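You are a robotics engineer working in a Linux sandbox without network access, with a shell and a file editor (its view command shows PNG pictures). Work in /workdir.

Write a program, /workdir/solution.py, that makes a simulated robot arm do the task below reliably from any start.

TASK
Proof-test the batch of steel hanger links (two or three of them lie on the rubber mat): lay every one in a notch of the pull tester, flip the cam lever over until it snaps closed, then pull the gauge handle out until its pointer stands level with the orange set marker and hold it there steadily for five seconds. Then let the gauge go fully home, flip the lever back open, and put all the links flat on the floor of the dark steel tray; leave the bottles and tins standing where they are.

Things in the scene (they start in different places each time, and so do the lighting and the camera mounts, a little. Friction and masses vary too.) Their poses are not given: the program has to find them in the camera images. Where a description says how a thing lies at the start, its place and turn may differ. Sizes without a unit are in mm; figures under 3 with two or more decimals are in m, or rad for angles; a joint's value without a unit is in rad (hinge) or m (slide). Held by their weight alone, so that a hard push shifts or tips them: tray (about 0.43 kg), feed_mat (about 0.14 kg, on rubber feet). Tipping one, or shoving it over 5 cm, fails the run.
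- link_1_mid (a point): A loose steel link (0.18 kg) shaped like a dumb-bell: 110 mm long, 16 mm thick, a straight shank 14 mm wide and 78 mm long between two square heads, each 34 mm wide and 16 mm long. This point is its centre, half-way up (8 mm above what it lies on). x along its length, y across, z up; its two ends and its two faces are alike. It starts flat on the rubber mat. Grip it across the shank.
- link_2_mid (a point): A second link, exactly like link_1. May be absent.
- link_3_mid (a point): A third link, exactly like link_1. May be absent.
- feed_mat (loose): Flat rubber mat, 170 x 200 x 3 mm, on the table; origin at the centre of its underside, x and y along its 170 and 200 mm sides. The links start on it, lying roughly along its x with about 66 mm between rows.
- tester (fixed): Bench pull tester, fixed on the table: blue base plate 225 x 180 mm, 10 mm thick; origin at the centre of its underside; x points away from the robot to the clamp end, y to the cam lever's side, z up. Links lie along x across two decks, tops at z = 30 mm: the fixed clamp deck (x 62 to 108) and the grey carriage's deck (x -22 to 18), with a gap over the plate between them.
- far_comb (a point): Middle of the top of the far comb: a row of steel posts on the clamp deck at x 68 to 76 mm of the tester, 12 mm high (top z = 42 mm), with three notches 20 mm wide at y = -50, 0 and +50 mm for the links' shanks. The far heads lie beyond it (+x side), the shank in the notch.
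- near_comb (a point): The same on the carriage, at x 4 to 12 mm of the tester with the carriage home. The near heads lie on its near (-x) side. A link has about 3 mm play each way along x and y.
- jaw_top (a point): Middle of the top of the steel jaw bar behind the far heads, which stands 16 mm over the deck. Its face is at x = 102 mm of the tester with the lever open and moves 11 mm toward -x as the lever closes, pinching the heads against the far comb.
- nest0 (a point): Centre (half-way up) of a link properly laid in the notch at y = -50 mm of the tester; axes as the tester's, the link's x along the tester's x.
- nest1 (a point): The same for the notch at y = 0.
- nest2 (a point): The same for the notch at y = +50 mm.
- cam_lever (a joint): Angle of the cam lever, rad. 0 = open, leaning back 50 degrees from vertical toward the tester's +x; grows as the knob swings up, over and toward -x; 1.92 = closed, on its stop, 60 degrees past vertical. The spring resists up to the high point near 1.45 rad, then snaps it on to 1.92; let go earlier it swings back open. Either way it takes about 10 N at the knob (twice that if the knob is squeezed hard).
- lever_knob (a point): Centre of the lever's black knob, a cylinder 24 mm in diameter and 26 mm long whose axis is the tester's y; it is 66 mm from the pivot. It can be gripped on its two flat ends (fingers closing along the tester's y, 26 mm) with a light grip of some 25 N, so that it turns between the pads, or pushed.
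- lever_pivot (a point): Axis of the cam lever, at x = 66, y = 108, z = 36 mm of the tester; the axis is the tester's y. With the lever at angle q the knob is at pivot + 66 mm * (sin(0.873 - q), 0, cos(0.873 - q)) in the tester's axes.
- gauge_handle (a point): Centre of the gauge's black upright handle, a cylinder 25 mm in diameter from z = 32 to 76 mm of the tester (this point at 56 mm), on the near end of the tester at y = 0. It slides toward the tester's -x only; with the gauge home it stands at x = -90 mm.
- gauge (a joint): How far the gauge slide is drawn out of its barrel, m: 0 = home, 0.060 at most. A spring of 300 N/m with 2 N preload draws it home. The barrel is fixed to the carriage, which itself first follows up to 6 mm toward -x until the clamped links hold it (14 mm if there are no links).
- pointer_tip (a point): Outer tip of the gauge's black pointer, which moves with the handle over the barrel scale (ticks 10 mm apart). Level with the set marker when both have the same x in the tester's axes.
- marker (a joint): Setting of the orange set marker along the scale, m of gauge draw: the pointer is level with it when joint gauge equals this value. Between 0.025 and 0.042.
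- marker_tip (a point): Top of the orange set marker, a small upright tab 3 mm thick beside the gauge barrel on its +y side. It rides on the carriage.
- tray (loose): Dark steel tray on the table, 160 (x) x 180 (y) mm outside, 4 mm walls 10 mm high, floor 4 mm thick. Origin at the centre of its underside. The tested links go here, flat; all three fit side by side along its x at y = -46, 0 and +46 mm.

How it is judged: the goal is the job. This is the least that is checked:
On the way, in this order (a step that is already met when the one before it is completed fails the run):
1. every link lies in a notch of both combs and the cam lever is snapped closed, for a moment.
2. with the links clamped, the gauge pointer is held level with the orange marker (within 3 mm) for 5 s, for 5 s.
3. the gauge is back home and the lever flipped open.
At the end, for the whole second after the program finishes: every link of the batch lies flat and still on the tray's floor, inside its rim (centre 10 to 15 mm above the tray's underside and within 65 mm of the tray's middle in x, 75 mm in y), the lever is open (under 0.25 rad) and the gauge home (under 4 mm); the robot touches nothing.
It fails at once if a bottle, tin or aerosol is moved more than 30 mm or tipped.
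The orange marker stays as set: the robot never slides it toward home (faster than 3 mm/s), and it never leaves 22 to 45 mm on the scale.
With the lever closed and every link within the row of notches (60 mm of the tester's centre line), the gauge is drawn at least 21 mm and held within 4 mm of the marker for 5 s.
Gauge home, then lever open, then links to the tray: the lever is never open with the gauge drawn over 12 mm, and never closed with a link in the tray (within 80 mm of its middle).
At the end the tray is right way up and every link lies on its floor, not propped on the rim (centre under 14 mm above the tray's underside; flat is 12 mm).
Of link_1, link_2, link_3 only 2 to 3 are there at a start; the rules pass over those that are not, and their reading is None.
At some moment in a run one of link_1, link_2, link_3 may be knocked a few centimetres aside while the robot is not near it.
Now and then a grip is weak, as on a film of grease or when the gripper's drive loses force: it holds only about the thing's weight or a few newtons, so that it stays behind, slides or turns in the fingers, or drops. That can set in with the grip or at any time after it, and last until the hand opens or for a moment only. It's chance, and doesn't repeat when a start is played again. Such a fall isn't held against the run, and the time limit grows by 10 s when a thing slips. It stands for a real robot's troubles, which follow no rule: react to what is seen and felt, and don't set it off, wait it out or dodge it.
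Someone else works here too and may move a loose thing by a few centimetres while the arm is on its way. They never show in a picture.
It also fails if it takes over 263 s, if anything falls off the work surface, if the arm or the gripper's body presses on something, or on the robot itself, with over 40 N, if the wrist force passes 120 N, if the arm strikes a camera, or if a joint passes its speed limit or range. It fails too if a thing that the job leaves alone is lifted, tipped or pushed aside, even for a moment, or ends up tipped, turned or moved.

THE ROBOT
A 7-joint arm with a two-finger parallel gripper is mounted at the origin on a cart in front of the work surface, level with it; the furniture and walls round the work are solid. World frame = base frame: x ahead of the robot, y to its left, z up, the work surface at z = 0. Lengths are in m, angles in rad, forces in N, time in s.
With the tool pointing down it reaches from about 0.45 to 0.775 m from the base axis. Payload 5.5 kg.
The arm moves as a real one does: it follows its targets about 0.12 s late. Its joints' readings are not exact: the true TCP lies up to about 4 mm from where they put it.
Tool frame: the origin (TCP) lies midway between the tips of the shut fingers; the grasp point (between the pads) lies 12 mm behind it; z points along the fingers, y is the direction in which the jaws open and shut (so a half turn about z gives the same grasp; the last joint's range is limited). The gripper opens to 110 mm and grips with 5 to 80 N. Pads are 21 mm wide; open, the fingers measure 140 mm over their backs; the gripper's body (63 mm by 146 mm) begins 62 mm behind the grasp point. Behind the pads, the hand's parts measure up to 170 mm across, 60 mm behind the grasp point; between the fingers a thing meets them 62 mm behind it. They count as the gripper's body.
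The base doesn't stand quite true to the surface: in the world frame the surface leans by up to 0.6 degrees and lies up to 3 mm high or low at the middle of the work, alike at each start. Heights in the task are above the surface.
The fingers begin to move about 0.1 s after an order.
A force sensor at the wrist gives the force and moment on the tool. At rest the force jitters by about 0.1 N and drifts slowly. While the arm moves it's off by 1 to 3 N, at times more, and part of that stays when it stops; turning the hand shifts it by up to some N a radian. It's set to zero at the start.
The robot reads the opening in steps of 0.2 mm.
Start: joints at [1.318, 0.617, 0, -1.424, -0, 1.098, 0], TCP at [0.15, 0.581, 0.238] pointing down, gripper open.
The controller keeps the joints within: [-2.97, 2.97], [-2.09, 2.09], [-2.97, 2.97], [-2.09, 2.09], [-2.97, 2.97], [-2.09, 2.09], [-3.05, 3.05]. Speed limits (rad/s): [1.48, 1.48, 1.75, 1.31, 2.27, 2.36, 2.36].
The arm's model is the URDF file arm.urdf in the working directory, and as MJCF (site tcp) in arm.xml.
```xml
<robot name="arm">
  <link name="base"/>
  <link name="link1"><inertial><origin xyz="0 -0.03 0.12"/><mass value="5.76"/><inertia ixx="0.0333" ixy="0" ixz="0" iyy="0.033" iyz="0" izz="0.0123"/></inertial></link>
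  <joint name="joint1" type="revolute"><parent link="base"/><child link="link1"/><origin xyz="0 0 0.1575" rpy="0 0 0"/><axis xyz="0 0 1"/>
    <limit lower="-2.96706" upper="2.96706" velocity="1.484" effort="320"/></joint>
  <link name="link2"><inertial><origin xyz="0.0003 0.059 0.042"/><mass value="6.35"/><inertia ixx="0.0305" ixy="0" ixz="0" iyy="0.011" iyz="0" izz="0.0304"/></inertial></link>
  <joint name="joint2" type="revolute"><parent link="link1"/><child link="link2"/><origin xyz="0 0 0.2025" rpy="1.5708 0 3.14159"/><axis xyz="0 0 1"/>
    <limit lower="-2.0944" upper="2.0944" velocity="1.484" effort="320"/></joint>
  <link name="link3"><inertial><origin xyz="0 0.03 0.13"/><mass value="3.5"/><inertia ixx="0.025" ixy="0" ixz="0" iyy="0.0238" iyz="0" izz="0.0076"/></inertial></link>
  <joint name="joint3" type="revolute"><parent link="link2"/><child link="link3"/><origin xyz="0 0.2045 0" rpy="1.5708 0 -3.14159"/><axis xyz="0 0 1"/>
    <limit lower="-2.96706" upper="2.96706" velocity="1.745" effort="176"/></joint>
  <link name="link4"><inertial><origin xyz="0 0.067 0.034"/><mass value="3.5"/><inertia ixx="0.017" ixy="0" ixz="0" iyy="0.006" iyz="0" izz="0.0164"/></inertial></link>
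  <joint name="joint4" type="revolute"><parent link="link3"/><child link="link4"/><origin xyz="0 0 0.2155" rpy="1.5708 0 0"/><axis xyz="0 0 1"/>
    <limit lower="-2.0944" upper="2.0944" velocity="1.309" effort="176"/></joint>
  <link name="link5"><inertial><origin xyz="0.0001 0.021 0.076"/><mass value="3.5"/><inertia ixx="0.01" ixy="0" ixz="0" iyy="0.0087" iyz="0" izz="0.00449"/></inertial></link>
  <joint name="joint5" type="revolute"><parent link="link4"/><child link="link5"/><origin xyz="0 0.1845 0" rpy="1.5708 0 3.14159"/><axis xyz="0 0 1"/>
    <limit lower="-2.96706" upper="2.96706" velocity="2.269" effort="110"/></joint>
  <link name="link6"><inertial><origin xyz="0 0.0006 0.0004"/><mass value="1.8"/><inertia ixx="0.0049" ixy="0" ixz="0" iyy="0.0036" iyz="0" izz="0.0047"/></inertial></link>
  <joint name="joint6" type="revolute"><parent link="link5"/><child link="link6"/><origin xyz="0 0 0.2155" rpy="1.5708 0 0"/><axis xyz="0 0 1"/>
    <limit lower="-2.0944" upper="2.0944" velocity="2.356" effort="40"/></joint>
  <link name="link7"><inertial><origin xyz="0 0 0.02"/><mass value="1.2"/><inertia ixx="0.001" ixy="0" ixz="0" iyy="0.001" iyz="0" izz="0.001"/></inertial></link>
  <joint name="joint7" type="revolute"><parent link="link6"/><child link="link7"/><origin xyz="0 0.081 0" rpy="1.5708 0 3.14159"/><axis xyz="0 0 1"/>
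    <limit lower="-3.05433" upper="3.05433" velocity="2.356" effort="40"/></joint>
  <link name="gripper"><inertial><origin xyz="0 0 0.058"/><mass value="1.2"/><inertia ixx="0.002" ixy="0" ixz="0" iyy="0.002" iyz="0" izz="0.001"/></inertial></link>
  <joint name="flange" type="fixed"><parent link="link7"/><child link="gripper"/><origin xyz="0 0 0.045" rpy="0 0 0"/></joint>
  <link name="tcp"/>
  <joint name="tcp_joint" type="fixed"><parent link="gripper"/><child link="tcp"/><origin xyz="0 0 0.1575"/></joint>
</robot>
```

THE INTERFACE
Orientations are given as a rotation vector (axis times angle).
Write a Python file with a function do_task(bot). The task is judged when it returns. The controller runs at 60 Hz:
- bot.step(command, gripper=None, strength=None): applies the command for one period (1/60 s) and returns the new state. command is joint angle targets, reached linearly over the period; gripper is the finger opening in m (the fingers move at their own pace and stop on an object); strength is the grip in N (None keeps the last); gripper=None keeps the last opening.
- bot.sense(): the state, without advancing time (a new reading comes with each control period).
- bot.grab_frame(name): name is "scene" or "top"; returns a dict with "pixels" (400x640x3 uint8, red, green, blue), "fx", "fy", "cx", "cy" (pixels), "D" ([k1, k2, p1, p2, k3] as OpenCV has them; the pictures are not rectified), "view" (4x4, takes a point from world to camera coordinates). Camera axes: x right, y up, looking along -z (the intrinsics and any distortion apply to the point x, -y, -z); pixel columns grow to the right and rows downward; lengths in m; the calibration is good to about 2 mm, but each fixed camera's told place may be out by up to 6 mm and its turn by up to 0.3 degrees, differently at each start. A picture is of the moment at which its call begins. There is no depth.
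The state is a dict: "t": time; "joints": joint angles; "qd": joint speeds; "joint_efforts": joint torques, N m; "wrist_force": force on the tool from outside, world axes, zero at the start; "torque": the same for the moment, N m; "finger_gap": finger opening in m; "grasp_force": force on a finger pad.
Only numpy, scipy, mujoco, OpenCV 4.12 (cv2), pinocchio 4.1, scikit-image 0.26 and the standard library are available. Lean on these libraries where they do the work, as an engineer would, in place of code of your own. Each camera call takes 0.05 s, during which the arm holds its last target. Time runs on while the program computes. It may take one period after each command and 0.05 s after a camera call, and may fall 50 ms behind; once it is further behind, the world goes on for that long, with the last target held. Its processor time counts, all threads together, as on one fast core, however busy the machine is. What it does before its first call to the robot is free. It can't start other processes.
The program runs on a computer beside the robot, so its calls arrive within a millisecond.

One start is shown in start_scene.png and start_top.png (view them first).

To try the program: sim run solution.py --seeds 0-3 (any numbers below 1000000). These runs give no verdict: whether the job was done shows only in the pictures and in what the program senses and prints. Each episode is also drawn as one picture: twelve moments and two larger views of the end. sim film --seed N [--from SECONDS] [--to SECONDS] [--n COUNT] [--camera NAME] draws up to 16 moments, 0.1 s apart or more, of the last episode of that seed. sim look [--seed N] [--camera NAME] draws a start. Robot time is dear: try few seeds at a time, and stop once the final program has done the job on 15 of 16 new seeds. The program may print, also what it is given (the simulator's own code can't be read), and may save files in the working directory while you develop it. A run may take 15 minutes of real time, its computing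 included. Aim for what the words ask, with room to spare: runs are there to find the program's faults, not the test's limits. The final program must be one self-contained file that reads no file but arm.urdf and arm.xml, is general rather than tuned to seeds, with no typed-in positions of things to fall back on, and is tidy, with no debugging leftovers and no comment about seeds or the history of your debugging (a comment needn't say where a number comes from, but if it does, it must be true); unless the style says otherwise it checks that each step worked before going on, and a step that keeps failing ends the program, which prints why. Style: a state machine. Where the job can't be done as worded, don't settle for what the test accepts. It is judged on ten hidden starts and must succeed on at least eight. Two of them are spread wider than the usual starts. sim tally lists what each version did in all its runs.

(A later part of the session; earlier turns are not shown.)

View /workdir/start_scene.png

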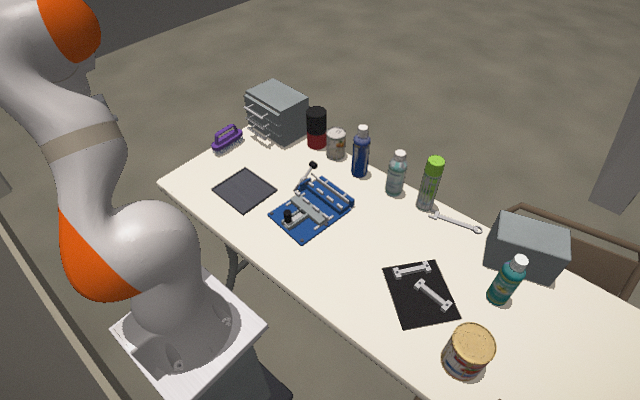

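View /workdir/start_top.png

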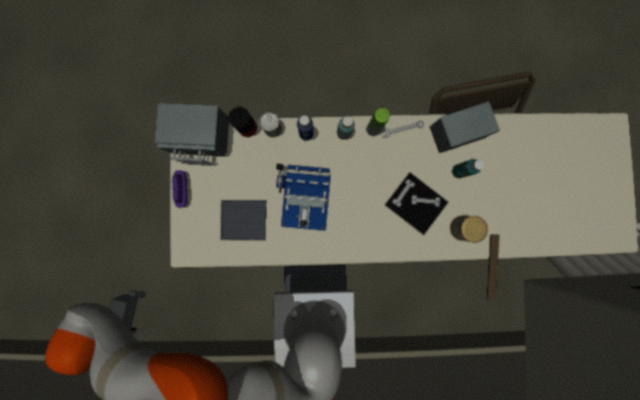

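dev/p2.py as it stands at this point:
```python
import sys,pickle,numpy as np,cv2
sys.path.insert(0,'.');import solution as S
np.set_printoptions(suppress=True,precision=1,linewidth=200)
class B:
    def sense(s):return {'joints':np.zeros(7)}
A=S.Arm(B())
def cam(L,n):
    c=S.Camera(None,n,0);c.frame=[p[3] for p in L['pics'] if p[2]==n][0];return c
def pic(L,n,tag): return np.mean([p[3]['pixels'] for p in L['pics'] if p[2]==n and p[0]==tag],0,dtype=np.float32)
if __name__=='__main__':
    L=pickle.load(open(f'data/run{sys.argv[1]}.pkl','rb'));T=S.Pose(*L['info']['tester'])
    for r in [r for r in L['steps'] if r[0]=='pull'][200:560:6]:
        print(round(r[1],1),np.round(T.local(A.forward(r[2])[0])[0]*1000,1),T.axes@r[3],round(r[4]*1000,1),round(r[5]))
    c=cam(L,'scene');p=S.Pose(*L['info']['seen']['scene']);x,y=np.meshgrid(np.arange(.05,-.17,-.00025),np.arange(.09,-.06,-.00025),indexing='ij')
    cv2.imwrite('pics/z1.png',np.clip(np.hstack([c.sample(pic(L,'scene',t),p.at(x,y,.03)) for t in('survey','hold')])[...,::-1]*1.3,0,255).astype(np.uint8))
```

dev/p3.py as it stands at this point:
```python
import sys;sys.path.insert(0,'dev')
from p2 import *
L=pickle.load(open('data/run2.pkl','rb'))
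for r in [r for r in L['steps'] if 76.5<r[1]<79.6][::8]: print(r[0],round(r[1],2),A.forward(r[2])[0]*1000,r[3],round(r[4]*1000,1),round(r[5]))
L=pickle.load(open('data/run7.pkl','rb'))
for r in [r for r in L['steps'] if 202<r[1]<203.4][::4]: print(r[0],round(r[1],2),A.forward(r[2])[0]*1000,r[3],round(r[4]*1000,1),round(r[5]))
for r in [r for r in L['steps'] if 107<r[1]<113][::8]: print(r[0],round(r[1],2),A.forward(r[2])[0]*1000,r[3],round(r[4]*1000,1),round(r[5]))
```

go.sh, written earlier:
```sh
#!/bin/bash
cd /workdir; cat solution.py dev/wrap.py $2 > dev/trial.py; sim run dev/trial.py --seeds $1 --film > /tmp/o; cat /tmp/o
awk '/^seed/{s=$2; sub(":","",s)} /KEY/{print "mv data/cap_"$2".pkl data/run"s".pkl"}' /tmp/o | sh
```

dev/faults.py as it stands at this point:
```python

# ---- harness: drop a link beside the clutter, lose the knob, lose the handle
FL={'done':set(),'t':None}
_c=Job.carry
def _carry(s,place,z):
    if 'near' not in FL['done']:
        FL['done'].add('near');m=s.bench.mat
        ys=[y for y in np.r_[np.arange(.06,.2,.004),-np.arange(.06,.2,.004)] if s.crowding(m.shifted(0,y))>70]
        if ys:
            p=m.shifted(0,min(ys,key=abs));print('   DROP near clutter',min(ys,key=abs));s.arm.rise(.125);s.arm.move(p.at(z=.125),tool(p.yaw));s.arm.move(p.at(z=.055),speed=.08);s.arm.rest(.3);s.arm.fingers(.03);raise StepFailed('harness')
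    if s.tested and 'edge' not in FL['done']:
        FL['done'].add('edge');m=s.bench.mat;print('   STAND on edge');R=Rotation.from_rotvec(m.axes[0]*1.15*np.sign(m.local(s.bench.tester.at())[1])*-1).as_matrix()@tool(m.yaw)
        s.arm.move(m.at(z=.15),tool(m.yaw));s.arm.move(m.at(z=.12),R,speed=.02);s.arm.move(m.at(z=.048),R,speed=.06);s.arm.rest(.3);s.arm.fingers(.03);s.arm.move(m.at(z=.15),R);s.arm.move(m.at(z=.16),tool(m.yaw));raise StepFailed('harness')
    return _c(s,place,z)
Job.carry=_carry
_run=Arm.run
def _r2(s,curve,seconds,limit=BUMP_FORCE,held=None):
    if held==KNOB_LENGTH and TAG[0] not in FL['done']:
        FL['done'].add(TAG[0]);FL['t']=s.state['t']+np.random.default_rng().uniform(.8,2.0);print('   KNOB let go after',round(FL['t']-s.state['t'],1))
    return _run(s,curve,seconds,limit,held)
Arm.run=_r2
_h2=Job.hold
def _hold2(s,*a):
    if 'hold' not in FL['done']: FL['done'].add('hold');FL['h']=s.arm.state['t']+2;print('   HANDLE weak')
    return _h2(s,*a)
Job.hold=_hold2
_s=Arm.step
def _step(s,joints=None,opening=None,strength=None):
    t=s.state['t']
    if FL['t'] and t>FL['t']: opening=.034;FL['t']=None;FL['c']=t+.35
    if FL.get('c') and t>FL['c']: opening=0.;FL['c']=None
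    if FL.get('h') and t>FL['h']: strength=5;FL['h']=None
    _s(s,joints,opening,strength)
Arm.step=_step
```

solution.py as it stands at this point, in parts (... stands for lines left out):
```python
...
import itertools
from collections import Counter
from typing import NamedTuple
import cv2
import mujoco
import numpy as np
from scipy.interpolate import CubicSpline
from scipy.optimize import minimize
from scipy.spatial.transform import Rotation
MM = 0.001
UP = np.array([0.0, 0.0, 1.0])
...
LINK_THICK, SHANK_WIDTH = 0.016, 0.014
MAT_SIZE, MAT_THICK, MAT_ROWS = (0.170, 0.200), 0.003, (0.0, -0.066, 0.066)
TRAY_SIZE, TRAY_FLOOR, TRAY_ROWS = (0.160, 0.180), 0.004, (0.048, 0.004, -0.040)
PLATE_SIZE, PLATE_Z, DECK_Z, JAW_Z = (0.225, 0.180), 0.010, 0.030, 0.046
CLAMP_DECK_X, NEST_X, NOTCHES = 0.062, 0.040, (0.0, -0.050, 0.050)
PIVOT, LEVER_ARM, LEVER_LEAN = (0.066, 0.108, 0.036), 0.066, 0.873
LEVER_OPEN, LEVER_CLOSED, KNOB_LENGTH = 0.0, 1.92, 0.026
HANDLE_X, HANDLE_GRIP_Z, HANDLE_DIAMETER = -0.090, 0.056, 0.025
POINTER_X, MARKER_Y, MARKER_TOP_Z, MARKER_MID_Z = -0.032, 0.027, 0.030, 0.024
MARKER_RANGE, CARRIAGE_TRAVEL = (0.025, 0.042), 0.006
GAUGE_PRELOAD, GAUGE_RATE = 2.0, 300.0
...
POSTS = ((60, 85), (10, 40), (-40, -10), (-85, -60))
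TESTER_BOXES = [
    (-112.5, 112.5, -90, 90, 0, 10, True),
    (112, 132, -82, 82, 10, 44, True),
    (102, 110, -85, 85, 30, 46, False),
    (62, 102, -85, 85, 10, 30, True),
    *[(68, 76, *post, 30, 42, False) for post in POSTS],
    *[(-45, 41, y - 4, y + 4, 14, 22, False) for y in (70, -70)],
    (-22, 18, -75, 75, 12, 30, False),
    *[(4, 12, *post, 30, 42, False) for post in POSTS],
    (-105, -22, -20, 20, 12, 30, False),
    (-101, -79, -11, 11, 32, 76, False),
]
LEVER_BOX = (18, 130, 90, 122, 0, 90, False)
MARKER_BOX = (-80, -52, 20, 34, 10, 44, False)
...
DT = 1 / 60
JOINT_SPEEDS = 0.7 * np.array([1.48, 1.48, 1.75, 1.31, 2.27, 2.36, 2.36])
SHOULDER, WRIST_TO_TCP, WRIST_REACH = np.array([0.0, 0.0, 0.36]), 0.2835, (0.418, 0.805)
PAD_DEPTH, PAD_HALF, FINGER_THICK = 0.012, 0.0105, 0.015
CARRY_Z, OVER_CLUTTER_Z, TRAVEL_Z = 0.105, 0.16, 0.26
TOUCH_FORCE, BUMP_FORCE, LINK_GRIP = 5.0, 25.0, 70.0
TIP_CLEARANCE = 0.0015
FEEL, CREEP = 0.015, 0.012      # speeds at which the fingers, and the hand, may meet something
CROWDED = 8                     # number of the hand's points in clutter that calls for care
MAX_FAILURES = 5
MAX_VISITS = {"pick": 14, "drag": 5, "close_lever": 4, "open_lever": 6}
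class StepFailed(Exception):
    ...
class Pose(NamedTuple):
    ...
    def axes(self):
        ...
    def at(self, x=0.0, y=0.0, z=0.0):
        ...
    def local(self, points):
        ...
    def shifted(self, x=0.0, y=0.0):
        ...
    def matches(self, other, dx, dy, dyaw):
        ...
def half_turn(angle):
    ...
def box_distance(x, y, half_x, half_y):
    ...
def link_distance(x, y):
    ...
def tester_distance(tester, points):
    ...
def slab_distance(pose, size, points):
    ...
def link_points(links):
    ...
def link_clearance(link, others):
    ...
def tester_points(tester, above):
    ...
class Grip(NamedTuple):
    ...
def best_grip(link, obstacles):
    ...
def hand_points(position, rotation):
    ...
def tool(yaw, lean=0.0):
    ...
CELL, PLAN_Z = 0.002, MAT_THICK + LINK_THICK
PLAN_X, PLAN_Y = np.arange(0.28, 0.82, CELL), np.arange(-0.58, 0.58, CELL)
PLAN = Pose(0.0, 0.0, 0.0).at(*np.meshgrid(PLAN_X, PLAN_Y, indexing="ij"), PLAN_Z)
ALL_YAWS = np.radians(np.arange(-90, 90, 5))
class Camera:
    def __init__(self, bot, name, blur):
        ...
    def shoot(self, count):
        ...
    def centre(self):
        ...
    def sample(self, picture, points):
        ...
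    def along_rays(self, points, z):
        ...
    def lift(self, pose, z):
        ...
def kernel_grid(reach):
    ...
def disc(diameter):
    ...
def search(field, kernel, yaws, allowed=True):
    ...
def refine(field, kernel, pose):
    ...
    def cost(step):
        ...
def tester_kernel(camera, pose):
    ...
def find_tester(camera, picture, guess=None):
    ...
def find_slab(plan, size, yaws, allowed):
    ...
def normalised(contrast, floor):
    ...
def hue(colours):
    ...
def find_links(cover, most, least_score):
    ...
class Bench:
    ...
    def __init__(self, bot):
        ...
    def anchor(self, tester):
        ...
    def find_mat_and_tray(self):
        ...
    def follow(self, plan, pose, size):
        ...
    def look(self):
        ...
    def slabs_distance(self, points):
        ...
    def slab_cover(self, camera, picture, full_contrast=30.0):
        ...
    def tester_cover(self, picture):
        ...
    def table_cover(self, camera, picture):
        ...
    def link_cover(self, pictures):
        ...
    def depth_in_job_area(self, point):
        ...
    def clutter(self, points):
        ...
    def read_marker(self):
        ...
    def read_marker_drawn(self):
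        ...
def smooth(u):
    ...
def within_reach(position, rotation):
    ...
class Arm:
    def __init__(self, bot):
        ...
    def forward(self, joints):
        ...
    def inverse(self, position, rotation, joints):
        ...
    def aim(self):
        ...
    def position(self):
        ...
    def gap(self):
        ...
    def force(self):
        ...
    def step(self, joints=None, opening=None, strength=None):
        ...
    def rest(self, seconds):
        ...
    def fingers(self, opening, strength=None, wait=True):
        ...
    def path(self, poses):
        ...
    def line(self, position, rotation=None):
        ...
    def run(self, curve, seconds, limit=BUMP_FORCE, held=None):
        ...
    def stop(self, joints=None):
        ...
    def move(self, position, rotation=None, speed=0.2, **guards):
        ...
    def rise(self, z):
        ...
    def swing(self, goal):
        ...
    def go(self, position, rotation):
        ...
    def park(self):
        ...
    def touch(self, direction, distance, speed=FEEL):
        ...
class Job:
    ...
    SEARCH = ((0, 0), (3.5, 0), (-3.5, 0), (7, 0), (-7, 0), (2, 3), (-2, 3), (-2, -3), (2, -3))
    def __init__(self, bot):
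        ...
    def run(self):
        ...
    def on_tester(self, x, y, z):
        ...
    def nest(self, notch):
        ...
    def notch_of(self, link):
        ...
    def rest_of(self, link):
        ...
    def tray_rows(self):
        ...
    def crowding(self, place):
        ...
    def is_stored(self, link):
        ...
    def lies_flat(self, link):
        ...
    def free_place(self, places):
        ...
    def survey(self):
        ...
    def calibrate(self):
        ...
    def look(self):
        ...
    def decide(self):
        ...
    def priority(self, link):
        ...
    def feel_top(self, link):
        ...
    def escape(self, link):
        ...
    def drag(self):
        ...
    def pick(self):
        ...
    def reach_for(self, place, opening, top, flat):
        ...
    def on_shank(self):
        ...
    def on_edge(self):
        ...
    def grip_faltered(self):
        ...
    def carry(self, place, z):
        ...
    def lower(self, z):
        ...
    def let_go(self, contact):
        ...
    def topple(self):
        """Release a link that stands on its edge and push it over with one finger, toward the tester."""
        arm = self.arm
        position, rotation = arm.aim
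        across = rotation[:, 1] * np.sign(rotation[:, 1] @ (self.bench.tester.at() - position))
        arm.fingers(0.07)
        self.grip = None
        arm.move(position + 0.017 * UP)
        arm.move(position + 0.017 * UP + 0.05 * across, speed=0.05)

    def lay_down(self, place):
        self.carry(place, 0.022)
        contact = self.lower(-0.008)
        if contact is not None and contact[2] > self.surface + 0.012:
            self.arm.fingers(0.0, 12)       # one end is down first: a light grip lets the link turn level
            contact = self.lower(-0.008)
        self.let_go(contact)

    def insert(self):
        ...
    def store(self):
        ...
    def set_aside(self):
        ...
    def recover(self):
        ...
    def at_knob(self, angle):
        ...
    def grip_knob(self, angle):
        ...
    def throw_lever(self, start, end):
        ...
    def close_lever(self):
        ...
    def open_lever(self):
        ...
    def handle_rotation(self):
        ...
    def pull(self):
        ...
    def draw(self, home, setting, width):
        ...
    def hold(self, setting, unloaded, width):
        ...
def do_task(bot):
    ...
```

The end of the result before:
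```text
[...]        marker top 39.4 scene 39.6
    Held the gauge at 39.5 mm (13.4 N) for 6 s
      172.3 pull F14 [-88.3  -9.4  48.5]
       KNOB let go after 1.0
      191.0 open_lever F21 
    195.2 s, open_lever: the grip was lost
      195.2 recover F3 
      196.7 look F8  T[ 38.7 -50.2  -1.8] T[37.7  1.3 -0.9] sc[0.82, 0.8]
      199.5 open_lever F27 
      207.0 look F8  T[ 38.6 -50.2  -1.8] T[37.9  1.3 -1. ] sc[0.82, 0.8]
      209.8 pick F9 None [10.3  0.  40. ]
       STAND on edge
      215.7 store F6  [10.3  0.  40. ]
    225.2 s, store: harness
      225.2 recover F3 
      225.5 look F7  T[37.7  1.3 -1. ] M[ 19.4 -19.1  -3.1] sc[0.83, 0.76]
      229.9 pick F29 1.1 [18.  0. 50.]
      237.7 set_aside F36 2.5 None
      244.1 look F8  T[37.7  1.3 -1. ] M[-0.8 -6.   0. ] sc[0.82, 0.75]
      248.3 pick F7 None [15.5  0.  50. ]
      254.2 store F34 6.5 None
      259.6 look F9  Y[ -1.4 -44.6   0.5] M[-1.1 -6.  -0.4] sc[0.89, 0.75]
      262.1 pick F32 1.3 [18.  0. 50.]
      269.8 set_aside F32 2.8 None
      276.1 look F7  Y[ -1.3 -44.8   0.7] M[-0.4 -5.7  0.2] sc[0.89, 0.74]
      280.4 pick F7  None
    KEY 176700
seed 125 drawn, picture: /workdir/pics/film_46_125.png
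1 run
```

```bash
cd /workdir; cat > dev/p3.py <<'E'
import sys;sys.path.insert(0,'dev')
from p2 import *
L=pickle.load(open('data/run125.pkl','rb'));M=S.Pose(*L['looks'][-1][1])
for r in [r for r in L['steps'] if 240.3<r[1]<244][::6]: p=A.forward(r[2])[0];print(r[0],round(r[1],2),np.r_[M.local(p),p[2]]*1000,r[3],round(r[4]*1000,1),round(r[5]))
E
python dev/p3.py
```

```text
set_aside 240.32 [  0.2 -41.4  11.3] [-0.8 -2.2 -2.3] 15.6 70
set_aside 240.42 [  0.2 -41.3   9.8] [-0.5 -2.4 -2.5] 15.6 70
set_aside 240.52 [  0.2 -41.4   8.3] [-0.7 -1.9 -2.4] 15.6 70
set_aside 240.62 [  0.2 -41.4   6.8] [-0.7 -2.3 -2.1] 15.6 70
set_aside 240.72 [  0.2 -41.4   5.4] [-0.2 -2.8 -2.5] 15.6 70
set_aside 240.82 [  0.2 -41.4   3.9] [-0.9 -2.7 -1.2] 15.6 70
set_aside 240.92 [  0.1 -41.4   3.9] [-0.  -2.2 -2.2] 15.6 70
set_aside 241.02 [  0.1 -41.3   4.8] [-0.5 -2.4 -2.3] 15.6 70
set_aside 241.12 [  0.1 -41.3   5. ] [-0.4 -2.4 -2.1] 15.6 70
set_aside 241.22 [  0.1 -41.3   4.7] [-0.4 -2.  -2.5] 15.6 70
set_aside 241.32 [  0.1 -41.3   4.1] [-0.1 -2.2 -2.4] 15.6 70
set_aside 241.42 [  0.1 -41.3   3.9] [-0.3 -2.7  0. ] 20.3 0
set_aside 241.52 [  0.2 -41.3   4. ] [-0.5 -2.5 -0.3] 54.2 0
set_aside 241.62 [  0.2 -41.4   4. ] [-0.2 -2.2 -0.3] 68.2 0
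set_aside 241.72 [  0.2 -41.4   4. ] [-0.5 -2.4 -0.2] 69.7 0
set_aside 241.82 [  0.2 -41.3   4. ] [-0.5 -2.2 -0.3] 69.9 0
set_aside 241.92 [  0.1 -41.3   4.8] [-0.4 -2.8 -2.2] 69.9 0
set_aside 242.02 [  0.1 -41.3   9.7] [-0.8 -2.2 -1.6] 69.9 0
set_aside 242.12 [  0.2 -41.4  16.4] [-0.2 -3.1 -0.1] 69.9 0
set_aside 242.22 [  0.3 -41.4  20.1] [-0.1 -2.5  0.3] 69.9 0
set_aside 242.32 [  0.2 -41.2  20.8] [-0.4 -2.6 -0.3] 69.9 0
set_aside 242.42 [  0.1 -40.   20.9] [-0.2 -2.9  0.1] 69.9 0
set_aside 242.52 [  0.1 -36.9  20.9] [-0.1 -3.1 -0.2] 69.9 0
set_aside 242.62 [  0.1 -32.1  20.9] [-0.6 -2.2  0.3] 69.9 0
set_aside 242.72 [  0.1 -26.4  21. ] [-0.6 -1.7 -0.6] 69.9 0
set_aside 242.82 [  0.1 -20.5  21. ] [-0.1 -2.6 -1. ] 69.9 0
set_aside 242.92 [  0.  -14.5  21. ] [-0.7 -3.5 -0.3] 69.9 0
set_aside 243.02 [ 0.1 -8.9 21.1] [-1.  -5.2  3. ] 69.9 1
set_aside 243.12 [ 0.1 -3.  21.1] [-0.2 -4.5  2.1] 69.9 1
set_aside 243.22 [ 0.1  2.3 21.1] [-1.3 -4.2  1.4] 69.9 1
set_aside 243.32 [ 0.1  6.  21.1] [-1.1 -4.3  2. ] 69.9 1
set_aside 243.42 [ 0.   7.9 21.1] [-0.7 -4.6  1.6] 69.9 1
set_aside 243.52 [ 0.   8.3 21.1] [-0.9 -4.8  1.7] 69.9 1
set_aside 243.62 [-0.2  8.7 23.7] [-0.1 -2.6 -3.5] 69.9 0
set_aside 243.72 [-0.3  8.7 34.4] [ 0.6 -2.2 -3.5] 69.9 0
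set_aside 243.82 [-0.1  8.7 51.1] [ 0.1 -2.7 -0.9] 69.9 0
set_aside 243.92 [-0.   8.6 69.1] [-0.3 -3.7  0.1] 69.9 0
```

```bash
cd /workdir; python - <<'E'
exec(open('dev/ed.py').read())
between('        """Release a link that stands on its edge',"    def lay_down(",'''        """Release a link that stands on its edge and tip it over with one finger, toward the tester.
        The finger rises with the shank's corner; a level push would only drag the mat along."""
        arm = self.arm
        position, rotation = arm.aim
        across = rotation[:, 1] * np.sign(rotation[:, 1] @ (self.bench.tester.at() - position))
        arm.fingers(0.05)
        self.grip = None
        arm.move(position + 0.002 * UP + 0.015 * across, speed=0.05)
        arm.move(position + 0.021 * UP + 0.037 * across, speed=0.03)

''')
save()
E
cat > dev/edge.py <<'E'

# ---- harness: stand the first link on its edge; stop once it is in a notch
FL=set();_c=Job.carry
def _carry(s,place,z):
    if not FL:
        FL.add(1);m=s.link;print('   STAND on edge');R=Rotation.from_rotvec(m.axes[0]*1.15*np.sign(m.local(s.bench.tester.at())[1])*-1).as_matrix()@tool(m.yaw)
        s.arm.move(m.at(z=.15),tool(m.yaw));s.arm.move(m.at(z=.13),R,speed=.02);s.arm.move(m.at(z=.048),R,speed=.06);s.arm.rest(.3);s.arm.fingers(.03);s.arm.move(m.at(z=.15),R);s.arm.move(m.at(z=.16),tool(m.yaw));raise StepFailed('harness')
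    return _c(s,place,z)
Job.carry=_carry
_d=Job.decide
def decide(s):
    print('   mat',np.array(s.bench.mat)*1000)
    return None if len(s.seated)==2 or s.arm.state['t']>100 else _d(s)
Job.decide=decide
E
dev/go.sh 105 dev/edge.py
```

```text
seed 105: stopped at 28.50 s: the arm or the gripper's body pressed on something with over 40 N (gripper body/arm wrist3 on link_2_c0) (28.5 s, 2.21 s of it while the program computed)
  peaks (forces smoothed over 0.04 s; joint_speed as a share of its limit): {'wrist_N': 41.44, 'joint_speed': 0.69}
  printed:
    2 links, marker at 38.6 mm
        0.0 survey F0 
        1.8 calibrate F45 shift [array([-9.7, -9.9]), array([-5.9, -4.3])] z 1.4 [0.513, 0.111, 0.001]
       14.7 look F7  M[-29.4  30.2 -67.1] M[ -9.1 -68.1  -0.8] sc[0.91, 0.88]
       mat [ 513.7 -247.6 -246.4]
       17.5 pick F34 1.4 [ 9.  0. 32.]
       STAND on edge
       24.9 insert F61 
    KEY 194763
seed 105 drawn, picture: /workdir/pics/film_47_105.png
1 run
```

```bash
cd /workdir; sed -i 's/if not FL:/if not FL and s.seated:/; s/m=s.link;/m=s.bench.mat;/; s/>100 else/>110 else/' dev/edge.py; dev/go.sh 105 dev/edge.py
```

```text
seed 105: ran (70.43 s, 4.88 s of it while the program computed)
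  peaks (forces smoothed over 0.04 s; joint_speed as a share of its limit): {'wrist_N': 30.13, 'joint_speed': 0.7}; upsets: ['link_1 knocked at 31.9 s']
  printed:
    2 links, marker at 38.6 mm
        0.0 survey F0 
        1.9 calibrate F45 shift [array([-9.7, -9.8]), array([-5.9, -4.3])] z 1.4 [0.513, 0.111, 0.001]
       14.8 look F8  M[-29.3  30.3 -67.1] M[ -9.2 -68.1  -0.9] sc[0.9, 0.88]
       mat [ 513.7 -247.4 -246.6]
       17.7 pick F34 1.4 [ 9.  0. 32.]
       25.1 insert F39 [39.7 -0.  31.3]
       31.3 look F8  M[-29.4  30.1 -67.2] T[37.6  2.7 -0.6] sc[0.91, 0.73]
       mat [ 513.7 -247.4 -246.6]
       34.3 pick F42 1.9 [18.  0. 50.]
       STAND on edge
       41.5 insert F7 
    48.7 s, insert: harness
       48.7 recover F4 
       49.0 look F10  M[-66.7 -48.8   5.8] T[37.6  2.7 -0.6] sc[0.82, 0.73]
       mat [ 513.5 -247.3 -248.2]
       52.9 pick F33 1.8 [18.  0. 50.]
       60.4 insert F37 [ 39.8 -50.   31.3]
       66.2 look F9  T[ 41.9 -50.5  -0.8] T[37.6  2.6 -0.7] sc[0.85, 0.73]
       mat [ 513.6 -247.4 -247. ]
    All 2 links are tested and lie in the tray.
    KEY 194763
seed 105 drawn, picture: /workdir/pics/film_48_105.png
1 run
```

```bash
cd /workdir; sed -i 's/s.arm.fingers(.03);s.arm.move(m.at(z=.15),R)/s.arm.fingers(.03);s.arm.rest(.3);s.arm.move(m.at(z=.15),R)/' dev/edge.py; dev/go.sh 125 dev/edge.py
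```

```text
seed 125: ran (78.8 s, 4.85 s of it while the program computed)
  peaks (forces smoothed over 0.04 s; joint_speed as a share of its limit): {'wrist_N': 26.57, 'joint_speed': 0.7}; upsets: ['tray was moved 32 mm at 3.0 s']
  printed:
    2 links, marker at 39.4 mm
        0.0 survey F0 
        1.9 calibrate F39 shift [array([1.3, 1.4]), array([-4.4,  1.4])] z 1.1 [0.558, 0.085, -0.092]
       15.8 look F8  M[-16.2  60.6  -2.1] M[ -9.8 -31.3  80.2] sc[0.91, 0.88]
       mat [ 409.3 -436.2 -298. ]
       18.6 pick F32 0.9 [18.  0. 50.]
       26.5 insert F33 [40.  -0.  43.2] [43.5 -0.  43.5] [36.5 -0.  31.4]
       36.6 look F8  M[-16.1  60.1  -2. ] T[40.1  0.2 -0.4] sc[0.91, 0.85]
       mat [ 409.5 -435.8 -298.1]
       39.7 pick F36 1.4 [18.  0. 50.]
       STAND on edge
       47.4 insert F6 
    55.2 s, insert: harness
       55.2 recover F3 
       55.6 look F8  M[-17.6  15.   10.9] T[40.   0.3 -0.5] sc[0.9, 0.85]
       mat [ 409.2 -435.6 -302.9]
       60.0 pick F30 1.3 [18.  0. 50.]
       67.8 insert F32 [ 39.9 -50.   31.3]
       74.4 look F7  T[40.1  0.3 -0.5] T[ 41.5 -50.   -1.3] sc[0.85, 0.86]
       mat [ 409.3 -435.7 -302.7]
    All 2 links are tested and lie in the tray.
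    KEY 176700
seed 125 drawn, picture: /workdir/pics/film_49_125.png
1 run
```

```bash
cd /workdir; sed -i 's/s.arm.fingers(.03);s.arm.rest(.3);s.arm.move(m.at(z=.15),R)/s.arm.fingers(.03);s.arm.move(m.at(z=.15),R)/; s/if not FL and s.seated:/if s.on_edge: FL.add(2)\n    if 2 not in FL and s.seated:/; s/\*1.15\*/*1.25*/; s/z=.048/z=.054/; s/>110 else/>130 else/' dev/edge.py; dev/go.sh 125 dev/edge.py | tail -28
```

```text
       STAND on edge
       67.8 insert F6 
    75.5 s, insert: harness
       75.5 recover F3 
       75.9 look F9  M[-2.1 74.9 -3.3] T[40.3  0.3 -0.4] sc[0.9, 0.85]
       mat [ 411.2 -426.2 -306.3]
       80.3 pick F34 1.4 [18.  0. 50.]
       STAND on edge
       87.9 insert F5 
    95.6 s, insert: harness
       95.6 recover F3 
       95.9 look F8  M[-12.2  78.2  -1.8] T[40.1  0.3 -0.6] sc[0.92, 0.85]
       mat [ 411.3 -424.9 -306.3]
      100.3 pick F34 1.4 [18.  0. 50.]
       STAND on edge
      107.9 insert F5 
    115.6 s, insert: harness
      115.6 recover F3 
      116.0 look F6  T[40.4  0.3 -0.4] M[-12.9 111.3  -9.5] sc[0.84, 0.58]
       mat [ 411.3 -425.2 -301.4]
      120.3 pick F31 1.6 [18.  0. 50.] WEAK28x79
       STAND on edge
      127.8 insert F6  WEAK28x288
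    135.7 s, insert: harness
    Giving up: insert failed 5 times.
    KEY 176700
seed 125 drawn, picture: /workdir/pics/film_50_125.png
1 run
```

```bash
cd /workdir; cat > dev/topple.py <<'E'
import mujoco,numpy as np
def run(mf,mm,path):
    m=mujoco.MjModel.from_xml_string(f'''<mujoco><option timestep=".001" cone="elliptic" impratio="10"/><default><geom solref=".004 1"/></default><worldbody><geom type="plane" size="1 1 1" friction="{mm}"/>
<body pos="0 0 .017"><freejoint/><geom type="box" size=".039 .008 .007" mass=".09" friction=".1"/><geom type="box" pos=".047 0 0" size=".008 .008 .017" mass=".045" friction=".1"/><geom type="box" pos="-.047 0 0" size=".008 .008 .017" mass=".045" friction=".1"/></body>
<body pos="0 0 .002"><joint type="slide" axis="0 1 0" armature="5"/><joint type="slide" axis="0 0 1" armature="5"/><geom type="box" pos="0 -.0325 .03" size=".0105 .0075 .03" friction="{mf}"/><geom type="box" pos="0 .0325 .03" size=".0105 .0075 .03" friction="{mf}"/></body></worldbody>
<actuator><position joint="" kp="1"/></actuator></mujoco>'''.replace('axis="0 1 0"','name="y" axis="0 1 0"').replace('axis="0 0 1"','name="z" axis="0 0 1"').replace('<position joint="" kp="1"/>','<position joint="y" kp="15000" kv="500"/><position joint="z" kp="30000" kv="700"/>'))
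    d=mujoco.MjData(m);p=np.zeros(2)
    for g in path:
        for u in np.linspace(0,1,1200): d.ctrl[:]=p+(np.array(g)-p)*u;mujoco.mj_step(m,d)
        p=np.array(g)
    return round(d.qpos[2]*1000),round(d.qpos[1]*1000)
for name,path in(('level',[(-.01,.017),(.04,.017),(.04,.1)]),('rising',[(.015,.002),(.037,.021),(.037,.1)])):
    print(name,[(mf,mm,run(mf,mm,path)) for mf in(.5,1,1.5) for mm in(.4,.8)])
E
python dev/topple.py
```

```text
level [(0.5, 0.4, (17, 22)), (0.5, 0.8, (8, 25)), (1, 0.4, (17, 22)), (1, 0.8, (8, 25)), (1.5, 0.4, (17, 22)), (1.5, 0.8, (8, 25))]
rising [(0.5, 0.4, (17, 12)), (0.5, 0.8, (8, 33)), (1, 0.4, (8, 34)), (1, 0.8, (8, 28)), (1.5, 0.4, (8, 27)), (1.5, 0.8, (8, 26))]
```

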